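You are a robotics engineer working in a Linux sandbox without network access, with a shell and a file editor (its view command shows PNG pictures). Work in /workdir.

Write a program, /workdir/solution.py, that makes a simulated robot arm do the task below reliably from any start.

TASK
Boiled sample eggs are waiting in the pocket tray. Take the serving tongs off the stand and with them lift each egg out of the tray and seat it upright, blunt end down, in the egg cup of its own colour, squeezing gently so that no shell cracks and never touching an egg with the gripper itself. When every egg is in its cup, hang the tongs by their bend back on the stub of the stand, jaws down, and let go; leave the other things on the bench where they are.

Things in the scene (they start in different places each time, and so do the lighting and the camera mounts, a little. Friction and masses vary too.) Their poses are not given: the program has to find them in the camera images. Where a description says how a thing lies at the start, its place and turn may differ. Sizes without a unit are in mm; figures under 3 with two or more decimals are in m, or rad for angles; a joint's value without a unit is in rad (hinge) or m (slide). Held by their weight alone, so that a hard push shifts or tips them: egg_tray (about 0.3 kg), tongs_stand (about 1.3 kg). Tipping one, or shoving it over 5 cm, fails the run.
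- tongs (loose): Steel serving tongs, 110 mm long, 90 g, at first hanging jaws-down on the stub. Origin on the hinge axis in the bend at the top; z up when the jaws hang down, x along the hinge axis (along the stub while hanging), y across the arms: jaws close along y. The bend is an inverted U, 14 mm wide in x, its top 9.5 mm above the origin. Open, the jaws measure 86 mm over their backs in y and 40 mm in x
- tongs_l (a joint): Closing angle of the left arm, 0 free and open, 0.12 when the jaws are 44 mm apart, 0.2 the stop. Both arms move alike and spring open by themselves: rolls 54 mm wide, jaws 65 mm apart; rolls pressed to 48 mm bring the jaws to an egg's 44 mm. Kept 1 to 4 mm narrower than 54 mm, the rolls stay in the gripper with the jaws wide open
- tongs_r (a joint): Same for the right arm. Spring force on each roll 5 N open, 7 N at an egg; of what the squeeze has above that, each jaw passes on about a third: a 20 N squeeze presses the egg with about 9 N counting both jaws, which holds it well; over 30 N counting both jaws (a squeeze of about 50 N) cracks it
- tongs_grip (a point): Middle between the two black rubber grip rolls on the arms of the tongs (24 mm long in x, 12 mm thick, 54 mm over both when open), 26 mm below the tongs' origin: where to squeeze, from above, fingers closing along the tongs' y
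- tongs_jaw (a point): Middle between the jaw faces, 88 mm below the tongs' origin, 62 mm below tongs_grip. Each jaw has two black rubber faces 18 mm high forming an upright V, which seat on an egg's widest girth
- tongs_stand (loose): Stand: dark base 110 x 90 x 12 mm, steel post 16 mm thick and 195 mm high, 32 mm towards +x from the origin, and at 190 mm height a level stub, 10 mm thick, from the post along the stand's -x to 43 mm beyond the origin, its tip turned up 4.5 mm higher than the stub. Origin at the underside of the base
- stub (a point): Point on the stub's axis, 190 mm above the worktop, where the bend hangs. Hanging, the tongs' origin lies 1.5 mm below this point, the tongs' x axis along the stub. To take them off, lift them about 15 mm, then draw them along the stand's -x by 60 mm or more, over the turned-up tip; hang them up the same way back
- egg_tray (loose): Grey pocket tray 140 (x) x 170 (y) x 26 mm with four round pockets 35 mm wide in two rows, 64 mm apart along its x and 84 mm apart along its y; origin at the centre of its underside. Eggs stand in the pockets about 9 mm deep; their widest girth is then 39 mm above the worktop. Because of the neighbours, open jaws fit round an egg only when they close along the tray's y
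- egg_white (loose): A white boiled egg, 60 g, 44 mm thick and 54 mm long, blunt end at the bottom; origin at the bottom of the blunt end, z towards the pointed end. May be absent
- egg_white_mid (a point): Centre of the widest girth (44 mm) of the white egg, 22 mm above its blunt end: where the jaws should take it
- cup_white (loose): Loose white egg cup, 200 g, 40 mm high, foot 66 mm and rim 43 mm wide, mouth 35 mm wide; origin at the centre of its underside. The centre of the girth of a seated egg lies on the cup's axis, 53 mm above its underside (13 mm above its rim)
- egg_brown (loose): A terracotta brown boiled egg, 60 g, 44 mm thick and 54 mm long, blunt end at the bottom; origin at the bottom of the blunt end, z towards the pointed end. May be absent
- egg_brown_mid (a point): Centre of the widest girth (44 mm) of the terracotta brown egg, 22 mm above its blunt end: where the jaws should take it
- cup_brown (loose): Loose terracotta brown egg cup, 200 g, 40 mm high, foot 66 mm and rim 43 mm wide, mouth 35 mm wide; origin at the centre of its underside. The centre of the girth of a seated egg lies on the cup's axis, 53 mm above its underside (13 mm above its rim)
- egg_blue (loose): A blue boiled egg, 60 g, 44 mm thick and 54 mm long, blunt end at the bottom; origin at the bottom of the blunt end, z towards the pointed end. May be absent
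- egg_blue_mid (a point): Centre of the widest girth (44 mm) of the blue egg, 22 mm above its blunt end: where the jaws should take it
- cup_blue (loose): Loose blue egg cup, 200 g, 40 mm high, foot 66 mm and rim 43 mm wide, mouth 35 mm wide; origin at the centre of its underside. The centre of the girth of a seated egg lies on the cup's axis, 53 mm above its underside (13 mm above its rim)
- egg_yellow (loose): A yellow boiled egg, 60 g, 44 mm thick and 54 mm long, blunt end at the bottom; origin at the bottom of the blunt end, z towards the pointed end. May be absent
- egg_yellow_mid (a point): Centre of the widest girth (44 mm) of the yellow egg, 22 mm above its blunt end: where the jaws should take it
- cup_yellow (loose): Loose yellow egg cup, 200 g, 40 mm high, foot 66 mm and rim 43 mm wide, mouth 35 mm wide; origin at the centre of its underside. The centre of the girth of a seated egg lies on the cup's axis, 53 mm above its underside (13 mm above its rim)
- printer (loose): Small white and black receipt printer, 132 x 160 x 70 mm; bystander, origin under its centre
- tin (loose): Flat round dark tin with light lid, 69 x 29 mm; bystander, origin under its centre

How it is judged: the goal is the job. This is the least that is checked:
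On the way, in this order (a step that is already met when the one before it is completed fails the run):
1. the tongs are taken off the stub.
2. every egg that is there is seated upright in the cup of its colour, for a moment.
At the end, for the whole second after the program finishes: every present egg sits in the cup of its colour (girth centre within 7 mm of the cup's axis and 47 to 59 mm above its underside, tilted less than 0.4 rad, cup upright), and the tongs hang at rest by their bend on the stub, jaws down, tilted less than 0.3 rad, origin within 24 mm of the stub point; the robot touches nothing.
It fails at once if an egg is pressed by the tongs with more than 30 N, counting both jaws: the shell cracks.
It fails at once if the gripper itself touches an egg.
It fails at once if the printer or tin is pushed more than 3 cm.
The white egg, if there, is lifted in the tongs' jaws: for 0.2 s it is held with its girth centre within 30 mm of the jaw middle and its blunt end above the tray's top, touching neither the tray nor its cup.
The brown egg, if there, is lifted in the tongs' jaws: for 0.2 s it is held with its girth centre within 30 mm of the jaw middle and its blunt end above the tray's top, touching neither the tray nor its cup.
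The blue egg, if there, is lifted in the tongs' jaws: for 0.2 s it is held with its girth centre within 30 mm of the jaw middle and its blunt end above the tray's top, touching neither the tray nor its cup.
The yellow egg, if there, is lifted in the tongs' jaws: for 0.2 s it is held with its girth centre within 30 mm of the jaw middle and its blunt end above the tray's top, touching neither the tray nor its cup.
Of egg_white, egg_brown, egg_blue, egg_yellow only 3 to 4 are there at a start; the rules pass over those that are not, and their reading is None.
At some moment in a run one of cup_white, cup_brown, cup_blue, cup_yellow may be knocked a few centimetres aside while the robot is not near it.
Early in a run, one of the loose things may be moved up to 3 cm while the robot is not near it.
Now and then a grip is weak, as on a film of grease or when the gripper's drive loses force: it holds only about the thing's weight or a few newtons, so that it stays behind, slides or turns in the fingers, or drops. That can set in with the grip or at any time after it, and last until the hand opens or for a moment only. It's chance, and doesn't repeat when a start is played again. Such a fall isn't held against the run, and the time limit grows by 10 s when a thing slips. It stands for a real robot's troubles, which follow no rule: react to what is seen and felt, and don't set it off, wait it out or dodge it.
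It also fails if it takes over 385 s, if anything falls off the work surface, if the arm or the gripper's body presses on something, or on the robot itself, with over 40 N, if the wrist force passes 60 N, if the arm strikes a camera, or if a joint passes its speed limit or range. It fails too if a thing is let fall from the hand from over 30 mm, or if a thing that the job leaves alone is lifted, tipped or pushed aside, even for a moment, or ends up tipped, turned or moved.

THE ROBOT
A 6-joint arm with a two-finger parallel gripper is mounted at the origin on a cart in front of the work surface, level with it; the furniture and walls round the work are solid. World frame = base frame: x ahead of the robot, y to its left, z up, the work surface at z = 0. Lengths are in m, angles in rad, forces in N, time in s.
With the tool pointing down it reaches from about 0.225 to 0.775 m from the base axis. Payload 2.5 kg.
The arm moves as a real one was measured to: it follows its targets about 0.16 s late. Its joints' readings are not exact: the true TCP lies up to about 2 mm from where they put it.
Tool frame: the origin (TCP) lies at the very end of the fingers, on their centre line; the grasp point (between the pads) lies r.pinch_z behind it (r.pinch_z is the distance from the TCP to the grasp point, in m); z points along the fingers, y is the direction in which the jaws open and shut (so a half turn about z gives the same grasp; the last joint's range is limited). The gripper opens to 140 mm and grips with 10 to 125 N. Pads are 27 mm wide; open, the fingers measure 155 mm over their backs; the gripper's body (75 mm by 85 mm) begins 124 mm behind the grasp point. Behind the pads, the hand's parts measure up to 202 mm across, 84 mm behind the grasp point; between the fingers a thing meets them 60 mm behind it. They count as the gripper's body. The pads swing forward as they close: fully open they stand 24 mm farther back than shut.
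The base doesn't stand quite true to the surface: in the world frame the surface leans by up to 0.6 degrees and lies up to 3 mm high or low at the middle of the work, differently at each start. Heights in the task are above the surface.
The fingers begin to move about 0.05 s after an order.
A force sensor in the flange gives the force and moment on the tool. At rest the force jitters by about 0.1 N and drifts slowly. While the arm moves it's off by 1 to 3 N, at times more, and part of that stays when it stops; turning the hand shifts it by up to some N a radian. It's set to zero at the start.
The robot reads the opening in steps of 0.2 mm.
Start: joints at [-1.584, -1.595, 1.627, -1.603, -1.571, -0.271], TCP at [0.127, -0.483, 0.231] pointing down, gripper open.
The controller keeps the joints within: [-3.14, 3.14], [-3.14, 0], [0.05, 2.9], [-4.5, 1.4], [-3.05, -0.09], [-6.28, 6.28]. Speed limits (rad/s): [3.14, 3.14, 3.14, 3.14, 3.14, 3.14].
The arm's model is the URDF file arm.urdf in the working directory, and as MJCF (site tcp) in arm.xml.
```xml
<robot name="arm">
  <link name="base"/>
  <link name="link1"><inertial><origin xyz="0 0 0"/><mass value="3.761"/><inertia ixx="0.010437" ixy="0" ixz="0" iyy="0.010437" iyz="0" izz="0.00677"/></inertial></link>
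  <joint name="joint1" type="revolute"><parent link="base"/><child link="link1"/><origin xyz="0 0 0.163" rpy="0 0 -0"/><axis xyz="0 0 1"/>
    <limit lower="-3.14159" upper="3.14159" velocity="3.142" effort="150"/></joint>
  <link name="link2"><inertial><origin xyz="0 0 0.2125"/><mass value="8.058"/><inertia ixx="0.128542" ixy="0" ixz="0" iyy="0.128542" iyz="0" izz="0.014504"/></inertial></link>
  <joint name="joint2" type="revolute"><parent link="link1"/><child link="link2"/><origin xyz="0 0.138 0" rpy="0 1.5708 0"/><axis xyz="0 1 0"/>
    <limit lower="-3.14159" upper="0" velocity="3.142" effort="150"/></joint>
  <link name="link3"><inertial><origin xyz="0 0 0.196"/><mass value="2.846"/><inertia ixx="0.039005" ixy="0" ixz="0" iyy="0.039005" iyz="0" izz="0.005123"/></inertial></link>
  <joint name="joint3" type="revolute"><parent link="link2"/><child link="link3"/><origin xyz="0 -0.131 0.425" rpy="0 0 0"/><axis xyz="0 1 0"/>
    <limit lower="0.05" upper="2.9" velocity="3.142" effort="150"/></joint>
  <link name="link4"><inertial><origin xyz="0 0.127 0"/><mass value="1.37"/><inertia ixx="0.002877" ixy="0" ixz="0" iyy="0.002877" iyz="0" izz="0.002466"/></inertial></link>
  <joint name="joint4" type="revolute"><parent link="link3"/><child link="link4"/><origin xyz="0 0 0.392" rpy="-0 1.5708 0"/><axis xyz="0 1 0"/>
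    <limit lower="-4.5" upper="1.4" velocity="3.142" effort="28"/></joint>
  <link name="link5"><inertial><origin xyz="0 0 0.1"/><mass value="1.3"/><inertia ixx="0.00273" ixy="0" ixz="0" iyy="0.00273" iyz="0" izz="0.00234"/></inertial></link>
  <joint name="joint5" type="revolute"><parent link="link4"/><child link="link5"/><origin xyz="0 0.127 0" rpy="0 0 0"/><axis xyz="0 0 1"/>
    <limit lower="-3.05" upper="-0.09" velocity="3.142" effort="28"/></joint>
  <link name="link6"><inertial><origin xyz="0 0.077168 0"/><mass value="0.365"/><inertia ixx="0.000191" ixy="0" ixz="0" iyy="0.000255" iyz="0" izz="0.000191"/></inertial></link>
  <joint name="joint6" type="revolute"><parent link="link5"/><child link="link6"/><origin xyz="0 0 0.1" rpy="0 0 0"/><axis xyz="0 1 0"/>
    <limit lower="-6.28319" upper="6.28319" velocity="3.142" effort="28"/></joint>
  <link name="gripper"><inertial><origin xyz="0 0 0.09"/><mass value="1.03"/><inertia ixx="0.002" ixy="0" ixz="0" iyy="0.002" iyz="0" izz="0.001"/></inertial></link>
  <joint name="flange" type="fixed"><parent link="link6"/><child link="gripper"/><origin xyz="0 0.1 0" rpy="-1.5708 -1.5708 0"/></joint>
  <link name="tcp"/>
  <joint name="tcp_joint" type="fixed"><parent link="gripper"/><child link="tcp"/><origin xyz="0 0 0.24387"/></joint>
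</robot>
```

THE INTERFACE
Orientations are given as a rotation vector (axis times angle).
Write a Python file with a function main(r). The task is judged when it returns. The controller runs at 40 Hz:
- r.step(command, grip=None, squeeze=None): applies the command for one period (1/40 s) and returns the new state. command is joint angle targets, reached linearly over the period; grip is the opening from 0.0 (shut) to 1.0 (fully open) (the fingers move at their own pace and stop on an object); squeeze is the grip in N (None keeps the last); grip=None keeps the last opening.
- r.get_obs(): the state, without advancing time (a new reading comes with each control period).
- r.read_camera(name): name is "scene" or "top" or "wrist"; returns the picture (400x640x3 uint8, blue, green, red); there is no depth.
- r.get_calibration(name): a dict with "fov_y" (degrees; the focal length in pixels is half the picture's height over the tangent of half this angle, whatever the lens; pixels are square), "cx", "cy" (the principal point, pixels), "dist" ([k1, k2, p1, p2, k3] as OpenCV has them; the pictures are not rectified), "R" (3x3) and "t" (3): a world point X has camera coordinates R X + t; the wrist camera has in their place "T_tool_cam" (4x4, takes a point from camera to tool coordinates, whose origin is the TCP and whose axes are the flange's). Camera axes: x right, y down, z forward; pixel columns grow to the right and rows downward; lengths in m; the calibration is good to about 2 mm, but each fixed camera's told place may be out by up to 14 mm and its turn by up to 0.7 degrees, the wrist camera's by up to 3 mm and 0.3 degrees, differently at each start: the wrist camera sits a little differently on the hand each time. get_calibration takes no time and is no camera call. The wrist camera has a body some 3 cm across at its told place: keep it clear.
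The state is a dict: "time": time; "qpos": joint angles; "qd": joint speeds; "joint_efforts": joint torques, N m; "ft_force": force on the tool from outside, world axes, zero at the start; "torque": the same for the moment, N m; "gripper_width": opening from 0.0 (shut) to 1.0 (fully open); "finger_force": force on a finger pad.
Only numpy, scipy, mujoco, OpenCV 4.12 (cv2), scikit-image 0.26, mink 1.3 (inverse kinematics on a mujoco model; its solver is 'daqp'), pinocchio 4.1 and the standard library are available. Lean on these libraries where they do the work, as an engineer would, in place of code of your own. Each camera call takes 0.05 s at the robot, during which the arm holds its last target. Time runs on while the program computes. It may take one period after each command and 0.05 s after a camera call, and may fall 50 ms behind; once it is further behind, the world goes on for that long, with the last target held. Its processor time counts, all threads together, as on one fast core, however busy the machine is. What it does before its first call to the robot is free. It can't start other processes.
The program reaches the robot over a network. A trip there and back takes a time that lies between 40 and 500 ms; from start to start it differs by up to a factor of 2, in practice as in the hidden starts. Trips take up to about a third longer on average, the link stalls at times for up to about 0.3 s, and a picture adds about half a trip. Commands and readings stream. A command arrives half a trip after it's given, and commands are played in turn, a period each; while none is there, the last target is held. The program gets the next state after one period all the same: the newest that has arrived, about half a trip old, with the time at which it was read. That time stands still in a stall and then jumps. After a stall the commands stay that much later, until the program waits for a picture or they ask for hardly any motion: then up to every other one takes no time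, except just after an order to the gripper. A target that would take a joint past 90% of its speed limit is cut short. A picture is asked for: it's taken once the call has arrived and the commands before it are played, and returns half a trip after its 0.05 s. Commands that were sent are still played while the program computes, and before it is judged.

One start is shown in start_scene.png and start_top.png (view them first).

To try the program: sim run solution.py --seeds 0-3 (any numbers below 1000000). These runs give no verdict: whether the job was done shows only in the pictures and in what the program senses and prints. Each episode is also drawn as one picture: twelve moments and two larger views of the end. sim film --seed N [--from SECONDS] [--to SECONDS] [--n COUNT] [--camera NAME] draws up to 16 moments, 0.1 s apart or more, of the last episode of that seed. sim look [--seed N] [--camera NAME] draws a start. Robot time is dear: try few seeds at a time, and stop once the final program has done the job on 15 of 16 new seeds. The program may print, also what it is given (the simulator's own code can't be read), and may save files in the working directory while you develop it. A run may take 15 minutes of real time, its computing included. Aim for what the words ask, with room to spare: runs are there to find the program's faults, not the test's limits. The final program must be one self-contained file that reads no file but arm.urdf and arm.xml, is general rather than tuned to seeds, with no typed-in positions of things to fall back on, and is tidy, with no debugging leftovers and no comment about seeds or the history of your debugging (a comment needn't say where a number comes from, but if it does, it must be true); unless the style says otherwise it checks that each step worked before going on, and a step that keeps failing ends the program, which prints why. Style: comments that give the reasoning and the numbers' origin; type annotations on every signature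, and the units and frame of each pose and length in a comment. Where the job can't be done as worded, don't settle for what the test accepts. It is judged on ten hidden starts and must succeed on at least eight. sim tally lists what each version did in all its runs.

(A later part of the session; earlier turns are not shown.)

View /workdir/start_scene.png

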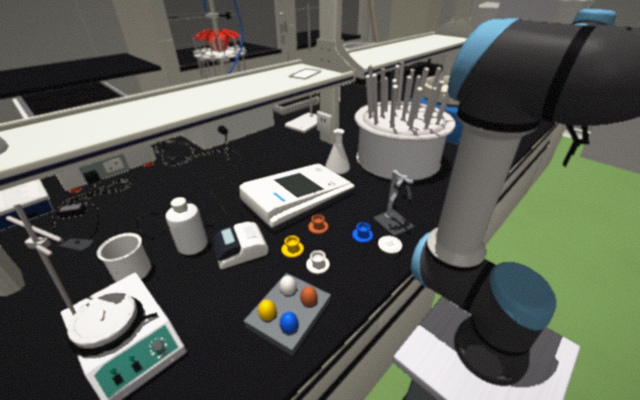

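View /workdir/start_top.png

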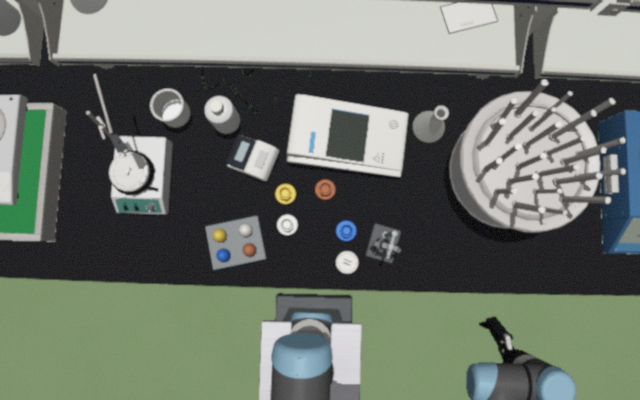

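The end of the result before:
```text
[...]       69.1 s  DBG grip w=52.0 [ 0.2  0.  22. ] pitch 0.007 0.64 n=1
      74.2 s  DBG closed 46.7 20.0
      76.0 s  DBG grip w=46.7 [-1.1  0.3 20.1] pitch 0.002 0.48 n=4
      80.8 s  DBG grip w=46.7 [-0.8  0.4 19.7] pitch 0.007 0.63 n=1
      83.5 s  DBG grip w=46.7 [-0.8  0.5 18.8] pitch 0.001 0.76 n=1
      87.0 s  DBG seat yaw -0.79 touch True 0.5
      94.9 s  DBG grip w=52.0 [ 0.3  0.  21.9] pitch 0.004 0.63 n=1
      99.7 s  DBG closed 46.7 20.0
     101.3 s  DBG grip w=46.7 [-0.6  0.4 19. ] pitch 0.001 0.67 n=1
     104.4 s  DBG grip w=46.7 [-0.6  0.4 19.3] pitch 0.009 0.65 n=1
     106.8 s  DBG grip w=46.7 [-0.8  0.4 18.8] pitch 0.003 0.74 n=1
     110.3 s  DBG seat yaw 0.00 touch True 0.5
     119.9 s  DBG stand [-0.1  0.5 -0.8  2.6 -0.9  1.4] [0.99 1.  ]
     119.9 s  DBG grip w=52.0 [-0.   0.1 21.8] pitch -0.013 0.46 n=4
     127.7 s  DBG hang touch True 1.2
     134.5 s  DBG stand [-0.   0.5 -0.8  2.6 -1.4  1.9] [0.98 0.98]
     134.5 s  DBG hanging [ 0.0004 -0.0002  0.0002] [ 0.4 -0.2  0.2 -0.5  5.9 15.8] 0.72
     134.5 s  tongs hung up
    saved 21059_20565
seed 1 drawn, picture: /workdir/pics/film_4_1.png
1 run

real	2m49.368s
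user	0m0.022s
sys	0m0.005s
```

View /workdir/pics/film_4_1.png

```bash
cd /workdir; time sim run dev.py --seeds 2-5
```

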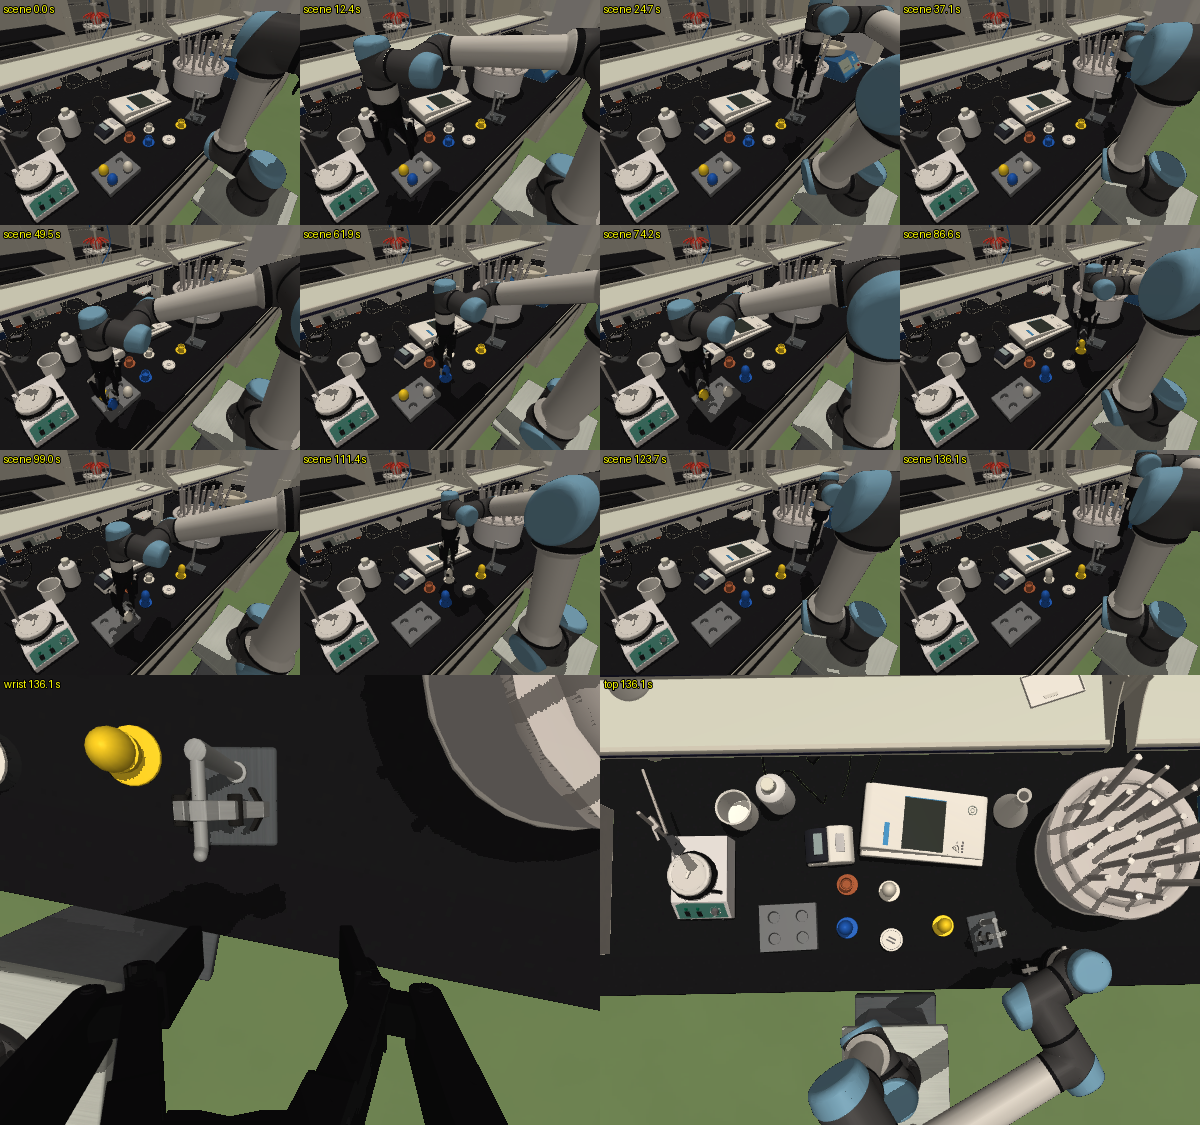

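```text
seed 2: ran (159.56 s, 1.78 s of it while the program computed)
  peaks (forces smoothed over 0.04 s; joint_speed as a share of its limit): {'wrist_N': 7.26, 'joint_speed': 0.66}
  printed:
      22.3 s  DBG calib [ -1.6  -2.6  -0.5   0.1   0.5 -11.8  -1.3   3.4  -4.1] [0.89 1.   0.98 1.   0.97 1.   0.98 1.   0.98 0.98 1.   0.99 1.   1.
     1.   0.84 1.   1.   1.   0.96 0.69 1.   1.  ]
      22.3 s  DBG white {1: np.float64(1.5714285714285714)}
      22.3 s  eggs: {'brown': 2, 'blue': 3, 'yellow': 0, 'white': 1}
      28.0 s  DBG stand [ 0.   0.6 -1.5  2.3 -3.1 -0.1] [0.99 0.98]
      28.0 s  DBG hanging [ 0.     -0.0002  0.    ] [ 0.  -0.2  0.  -7.5  8.   3.3] 0.77
      35.0 s  DBG grip w=52.2 [ 0.   0.3 20.1] pitch -0.032 0.65 n=1
      38.2 s  DBG grip w=52.2 [ 0.2  0.3 20.5] pitch -0.025 0.74 n=1
      38.2 s  tongs taken
      44.8 s  DBG grip w=52.2 [ 0.1  0.3 20.2] pitch -0.024 0.77 n=1
      49.8 s  DBG closed 47.1 19.8
      51.5 s  DBG grip w=46.5 [-6.6  0.3 21.7] pitch 0.572 0.48 n=4
      57.5 s  DBG grip w=46.5 [-1.1  0.4 19.1] pitch -0.006 0.73 n=1
      60.6 s  DBG grip w=46.5 [-1.1  0.4 19. ] pitch -0.009 0.78 n=1
      63.4 s  DBG seat yaw 0.79 touch True 3.3
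      71.3 s  DBG grip w=52.0 [ 0.1  0.3 20.3] pitch -0.025 0.74 n=1
      76.2 s  DBG closed 47.1 19.8
      77.9 s  DBG grip w=46.5 [-6.6  0.3 22.1] pitch 0.581 0.50 n=4
      82.4 s  DBG grip w=46.5 [-1.   0.4 19.1] pitch -0.010 0.71 n=1
      84.7 s  DBG grip w=46.5 [-1.   0.4 19.2] pitch -0.009 0.78 n=1
      87.5 s  DBG seat yaw 0.00 touch True 3.0
      95.4 s  DBG grip w=52.0 [ 0.2  0.3 20.4] pitch -0.026 0.74 n=1
     100.1 s  DBG closed 47.1 19.8
     101.7 s  DBG grip w=46.5 [-0.9  0.4 19.2] pitch -0.010 0.69 n=1
     104.7 s  yellow has moved 46 mm
     106.7 s  DBG grip w=46.5 [-1.2  0.4 20.3] pitch -0.013 0.52 n=4
     109.4 s  DBG grip w=46.5 [-1.   0.4 19.2] pitch -0.010 0.77 n=1
     112.1 s  DBG seat yaw 0.00 touch True 3.2
     118.5 s  DBG grip w=52.0 [ 0.2  0.3 20.3] pitch -0.027 0.73 n=1
     123.3 s  DBG closed 47.1 19.8
     125.1 s  DBG grip w=47.1 [ 0.3  0.3 20.5] pitch -0.028 0.65 n=1
     128.8 s  DBG grip w=46.5 [-0.9  0.4 19.4] pitch -0.008 0.75 n=1
     131.2 s  DBG grip w=46.5 [-1.   0.4 19. ] pitch -0.010 0.77 n=1
     134.0 s  DBG seat yaw 0.00 touch True 2.9
     143.0 s  DBG stand [ 0.1  0.6 -1.5  3.5 -2.7 -3.6] [0.98 0.97]
     143.0 s  DBG grip w=52.0 [ 0.4  0.2 20.8] pitch -0.034 0.66 n=1
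     151.1 s  DBG hang touch True 0.2
     158.0 s  DBG stand [ 0.1  0.7 -1.6  2.5 -3.1  0.3] [0.99 0.99]
     158.0 s  DBG hanging [ 0.0003 -0.0001  0.0004] [ 0.3 -0.1  0.4 14.7  8.8  8.5] 0.75
     158.0 s  tongs hung up
    saved 21059_20814
seed 3: ran (150.29 s, 1.79 s of it while the program computed)
  peaks (forces smoothed over 0.04 s; joint_speed as a share of its limit): {'wrist_N': 5.93, 'joint_speed': 0.7}
  printed:
      26.8 s  DBG calib [-1.  -0.2 -0.4  1.2  2.9 -9.  -1.3  0.1 -5. ] [0.83 0.97 0.98 0.95 1.   1.   1.   1.   1.   0.98 1.   0.97 1.   1.
     1.   1.   1.   1.   1.   1.   1.  ]
      26.8 s  DBG white {0: np.float64(1.02803738317757), 2: np.float64(1.0630252100840336)}
      26.8 s  eggs: {'blue': 3, 'yellow': 1, 'white': 2}
      33.0 s  DBG stand [ 0.2  0.7 -1.8  2.3 -8.3 -3.8] [0.97 0.96]
      33.0 s  DBG hanging [-0.     -0.0001 -0.0001] [-0.  -0.1 -0.1 -1.5  7.9  0.9] 0.85
      40.9 s  DBG grip w=52.2 [ 0.  -0.1 20.8] pitch -0.004 0.66 n=1
      44.3 s  DBG grip w=52.2 [-0.1 -0.1 20.6] pitch -0.005 0.74 n=1
      44.3 s  tongs taken
      51.9 s  DBG grip w=52.2 [ 0.3 -0.3 22.3] pitch -0.005 0.62 n=1
      57.2 s  DBG closed 46.7 19.8
      59.3 s  DBG grip w=46.5 [-13.9  -1.6  29.1] pitch 0.085 0.52 n=4
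      63.9 s  DBG grip w=46.5 [-0.8  0.1 19.1] pitch -0.008 0.77 n=1
      66.4 s  DBG grip w=46.5 [-0.6 -0.  19.5] pitch -0.010 0.75 n=1
      69.8 s  DBG seat yaw 0.00 touch True 1.8
      78.5 s  DBG grip w=52.0 [ 0.4 -0.3 22.5] pitch -0.007 0.63 n=1
      83.5 s  DBG closed 46.7 19.8
      85.5 s  DBG grip w=46.5 [-0.3  0.1 19.4] pitch -0.020 0.67 n=1
      89.1 s  yellow has moved 76 mm
      91.5 s  DBG grip w=46.5 [-5.9  0.  21.8] pitch 0.557 0.44 n=4
      94.6 s  DBG grip w=46.5 [-0.6  0.  19.5] pitch -0.012 0.82 n=1
      97.8 s  DBG seat yaw 0.79 touch True 2.3
     104.7 s  DBG grip w=52.0 [ 0.5 -0.4 22.6] pitch -0.008 0.66 n=1
     110.0 s  DBG closed 46.7 19.9
     112.0 s  DBG grip w=46.7 [-5.6 -0.  22.3] pitch 0.547 0.46 n=4
     116.5 s  DBG grip w=46.5 [-0.8  0.  19.9] pitch -0.016 0.52 n=4
     119.2 s  DBG grip w=46.5 [-0.4 -0.1 20.1] pitch -0.011 0.71 n=1
     122.8 s  DBG seat yaw 0.00 touch True 0.9
     132.8 s  DBG stand [ 0.2  1.  -1.5  4.2 -6.5 -5. ] [0.95 0.99]
     132.8 s  DBG grip w=52.0 [ 0.5 -0.4 22.2] pitch -0.011 0.65 n=1
     141.2 s  DBG hang touch True 1.2
     148.5 s  DBG stand [ 0.2  0.5 -1.8  1.5 -8.1 -4.4] [0.97 0.97]
     148.5 s  DBG hanging [-0.0005 -0.0001 -0.0002] [-0.5 -0.1 -0.2 -1.   7.6 10.8] 0.84
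     148.5 s  tongs hung up
    saved 21059_20782
seed 4: ran (43.06 s, 1.53 s of it while the program computed)
  peaks (forces smoothed over 0.04 s; joint_speed as a share of its limit): {'wrist_N': 2.35, 'joint_speed': 0.64}
  printed:
      28.9 s  DBG calib [-1.7  0.4  0.1  1.7  3.3 -6.   0.3 -1.5  0.6] [0.81 1.   0.65 1.   1.   0.93 0.73 1.   1.   0.95 0.97 1.   0.95 0.84
     1.   0.92 1.   1.   0.96 1.   0.73 1.   1.   1.   0.95 0.72 1.  ]
      28.9 s  DBG white {1: np.float64(1.1627906976744187)}
      28.9 s  eggs: {'brown': 0, 'blue': 2, 'yellow': 3, 'white': 1}
      35.5 s  DBG stand [-0.  -0.5 -0.3 -2.7  0.4  5.1] [0.98 0.96]
      35.5 s  DBG hanging [-0.     -0.     -0.0003] [-0.  -0.  -0.3 -3.9  5.9  2.1] 0.79
      41.3 s  stopped: the fingers do not feel the tongs' spring
    saved 21059_20663
seed 5: ran (156.28 s, 2.05 s of it while the program computed)
  peaks (forces smoothed over 0.04 s; joint_speed as a share of its limit): {'wrist_N': 6.4, 'joint_speed': 0.61}
  printed:
      26.9 s  DBG calib [ -1.6   1.6  -0.2  -0.5   1.3 -11.6  -1.3   7.1  -4.2] [0.88 1.   1.   1.   0.98 0.97 1.   0.76 1.   1.   1.   1.   0.98 1.
     1.   1.   1.   1.  ]
      26.9 s  DBG white {2: np.float64(1.0131004366812226), 3: np.float64(1.1091703056768558)}
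      26.9 s  eggs: {'brown': 1, 'blue': 0, 'white': 3}
      33.3 s  DBG stand [-0.1  0.2 -0.6  1.3  1.   3.4] [0.97 0.97]
      33.3 s  DBG hanging [-0.     -0.0001 -0.0001] [ -0.   -0.1  -0.1 -12.3   9.   -0.1] 0.74
      40.7 s  DBG grip w=52.2 [ 0.5  0.  19.8] pitch -0.043 0.64 n=1
      44.1 s  DBG grip w=52.2 [-12.9   0.1   5.8] pitch 0.405 0.47 n=4
      44.1 s  tongs taken
      51.7 s  DBG grip w=52.2 [ 1.6 -0.2 21.1] pitch -0.067 0.51 n=4
      56.9 s  DBG closed 48.4 19.9
      58.7 s  DBG grip w=46.3 [-1.2  0.2 18.7] pitch 0.000 0.64 n=4
      66.8 s  DBG grip w=46.3 [-1.2  0.2 18. ] pitch -0.007 0.76 n=1
      69.6 s  DBG grip w=46.3 [-1.2  0.2 17.9] pitch -0.006 0.79 n=1
      76.0 s  DBG seat yaw 0.00 touch True -0.3
      85.4 s  DBG grip w=52.0 [ 0.8 -0.1 20.9] pitch -0.047 0.47 n=4
      90.6 s  DBG closed 47.8 20.0
      92.5 s  DBG grip w=46.5 [-0.4  0.2 18.4] pitch -0.024 0.64 n=1
      96.4 s  DBG grip w=46.5 [-0.6  0.2 18.3] pitch -0.019 0.68 n=1
      99.0 s  DBG grip w=46.5 [-1.1  0.2 18.2] pitch -0.006 0.76 n=1
     102.0 s  DBG seat yaw 0.52 touch True 3.6
     110.5 s  DBG grip w=52.0 [ 0.6 -0.1 20.7] pitch -0.042 0.48 n=4
     115.8 s  DBG closed 47.6 19.8
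     117.8 s  DBG grip w=46.5 [ 0.2  0.1 19. ] pitch -0.048 0.49 n=4
     122.8 s  DBG grip w=46.5 [-1.   0.2 18.1] pitch -0.009 0.76 n=1
     125.5 s  DBG grip w=46.5 [-1.   0.2 18.2] pitch -0.009 0.80 n=1
     128.8 s  DBG seat yaw 0.00 touch True 2.8
     138.7 s  DBG stand [-0.2 -0.2 -0.6 -1.3  1.5  4. ] [0.98 0.97]
     138.7 s  DBG grip w=52.0 [ 0.6 -0.1 20.4] pitch -0.048 0.48 n=4
     147.3 s  DBG hang touch True -0.3
     154.7 s  DBG stand [-0.1  0.2 -0.6  1.6  0.7  3.1] [0.97 0.97]
     154.7 s  DBG hanging [ 0.0007 -0.0005 -0.0004] [  0.7  -0.5  -0.4 -12.6   9.5   6.1] 0.73
     154.7 s  tongs hung up
    saved 21059_20800
seed 2 drawn, picture: /workdir/pics/film_8_2.png
seed 3 drawn, picture: /workdir/pics/film_8_3.png
seed 4 drawn, picture: /workdir/pics/film_8_4.png
seed 5 drawn, picture: /workdir/pics/film_8_5.png
4 run

real	3m37.891s
user	0m0.025s
sys	0m0.000s
```

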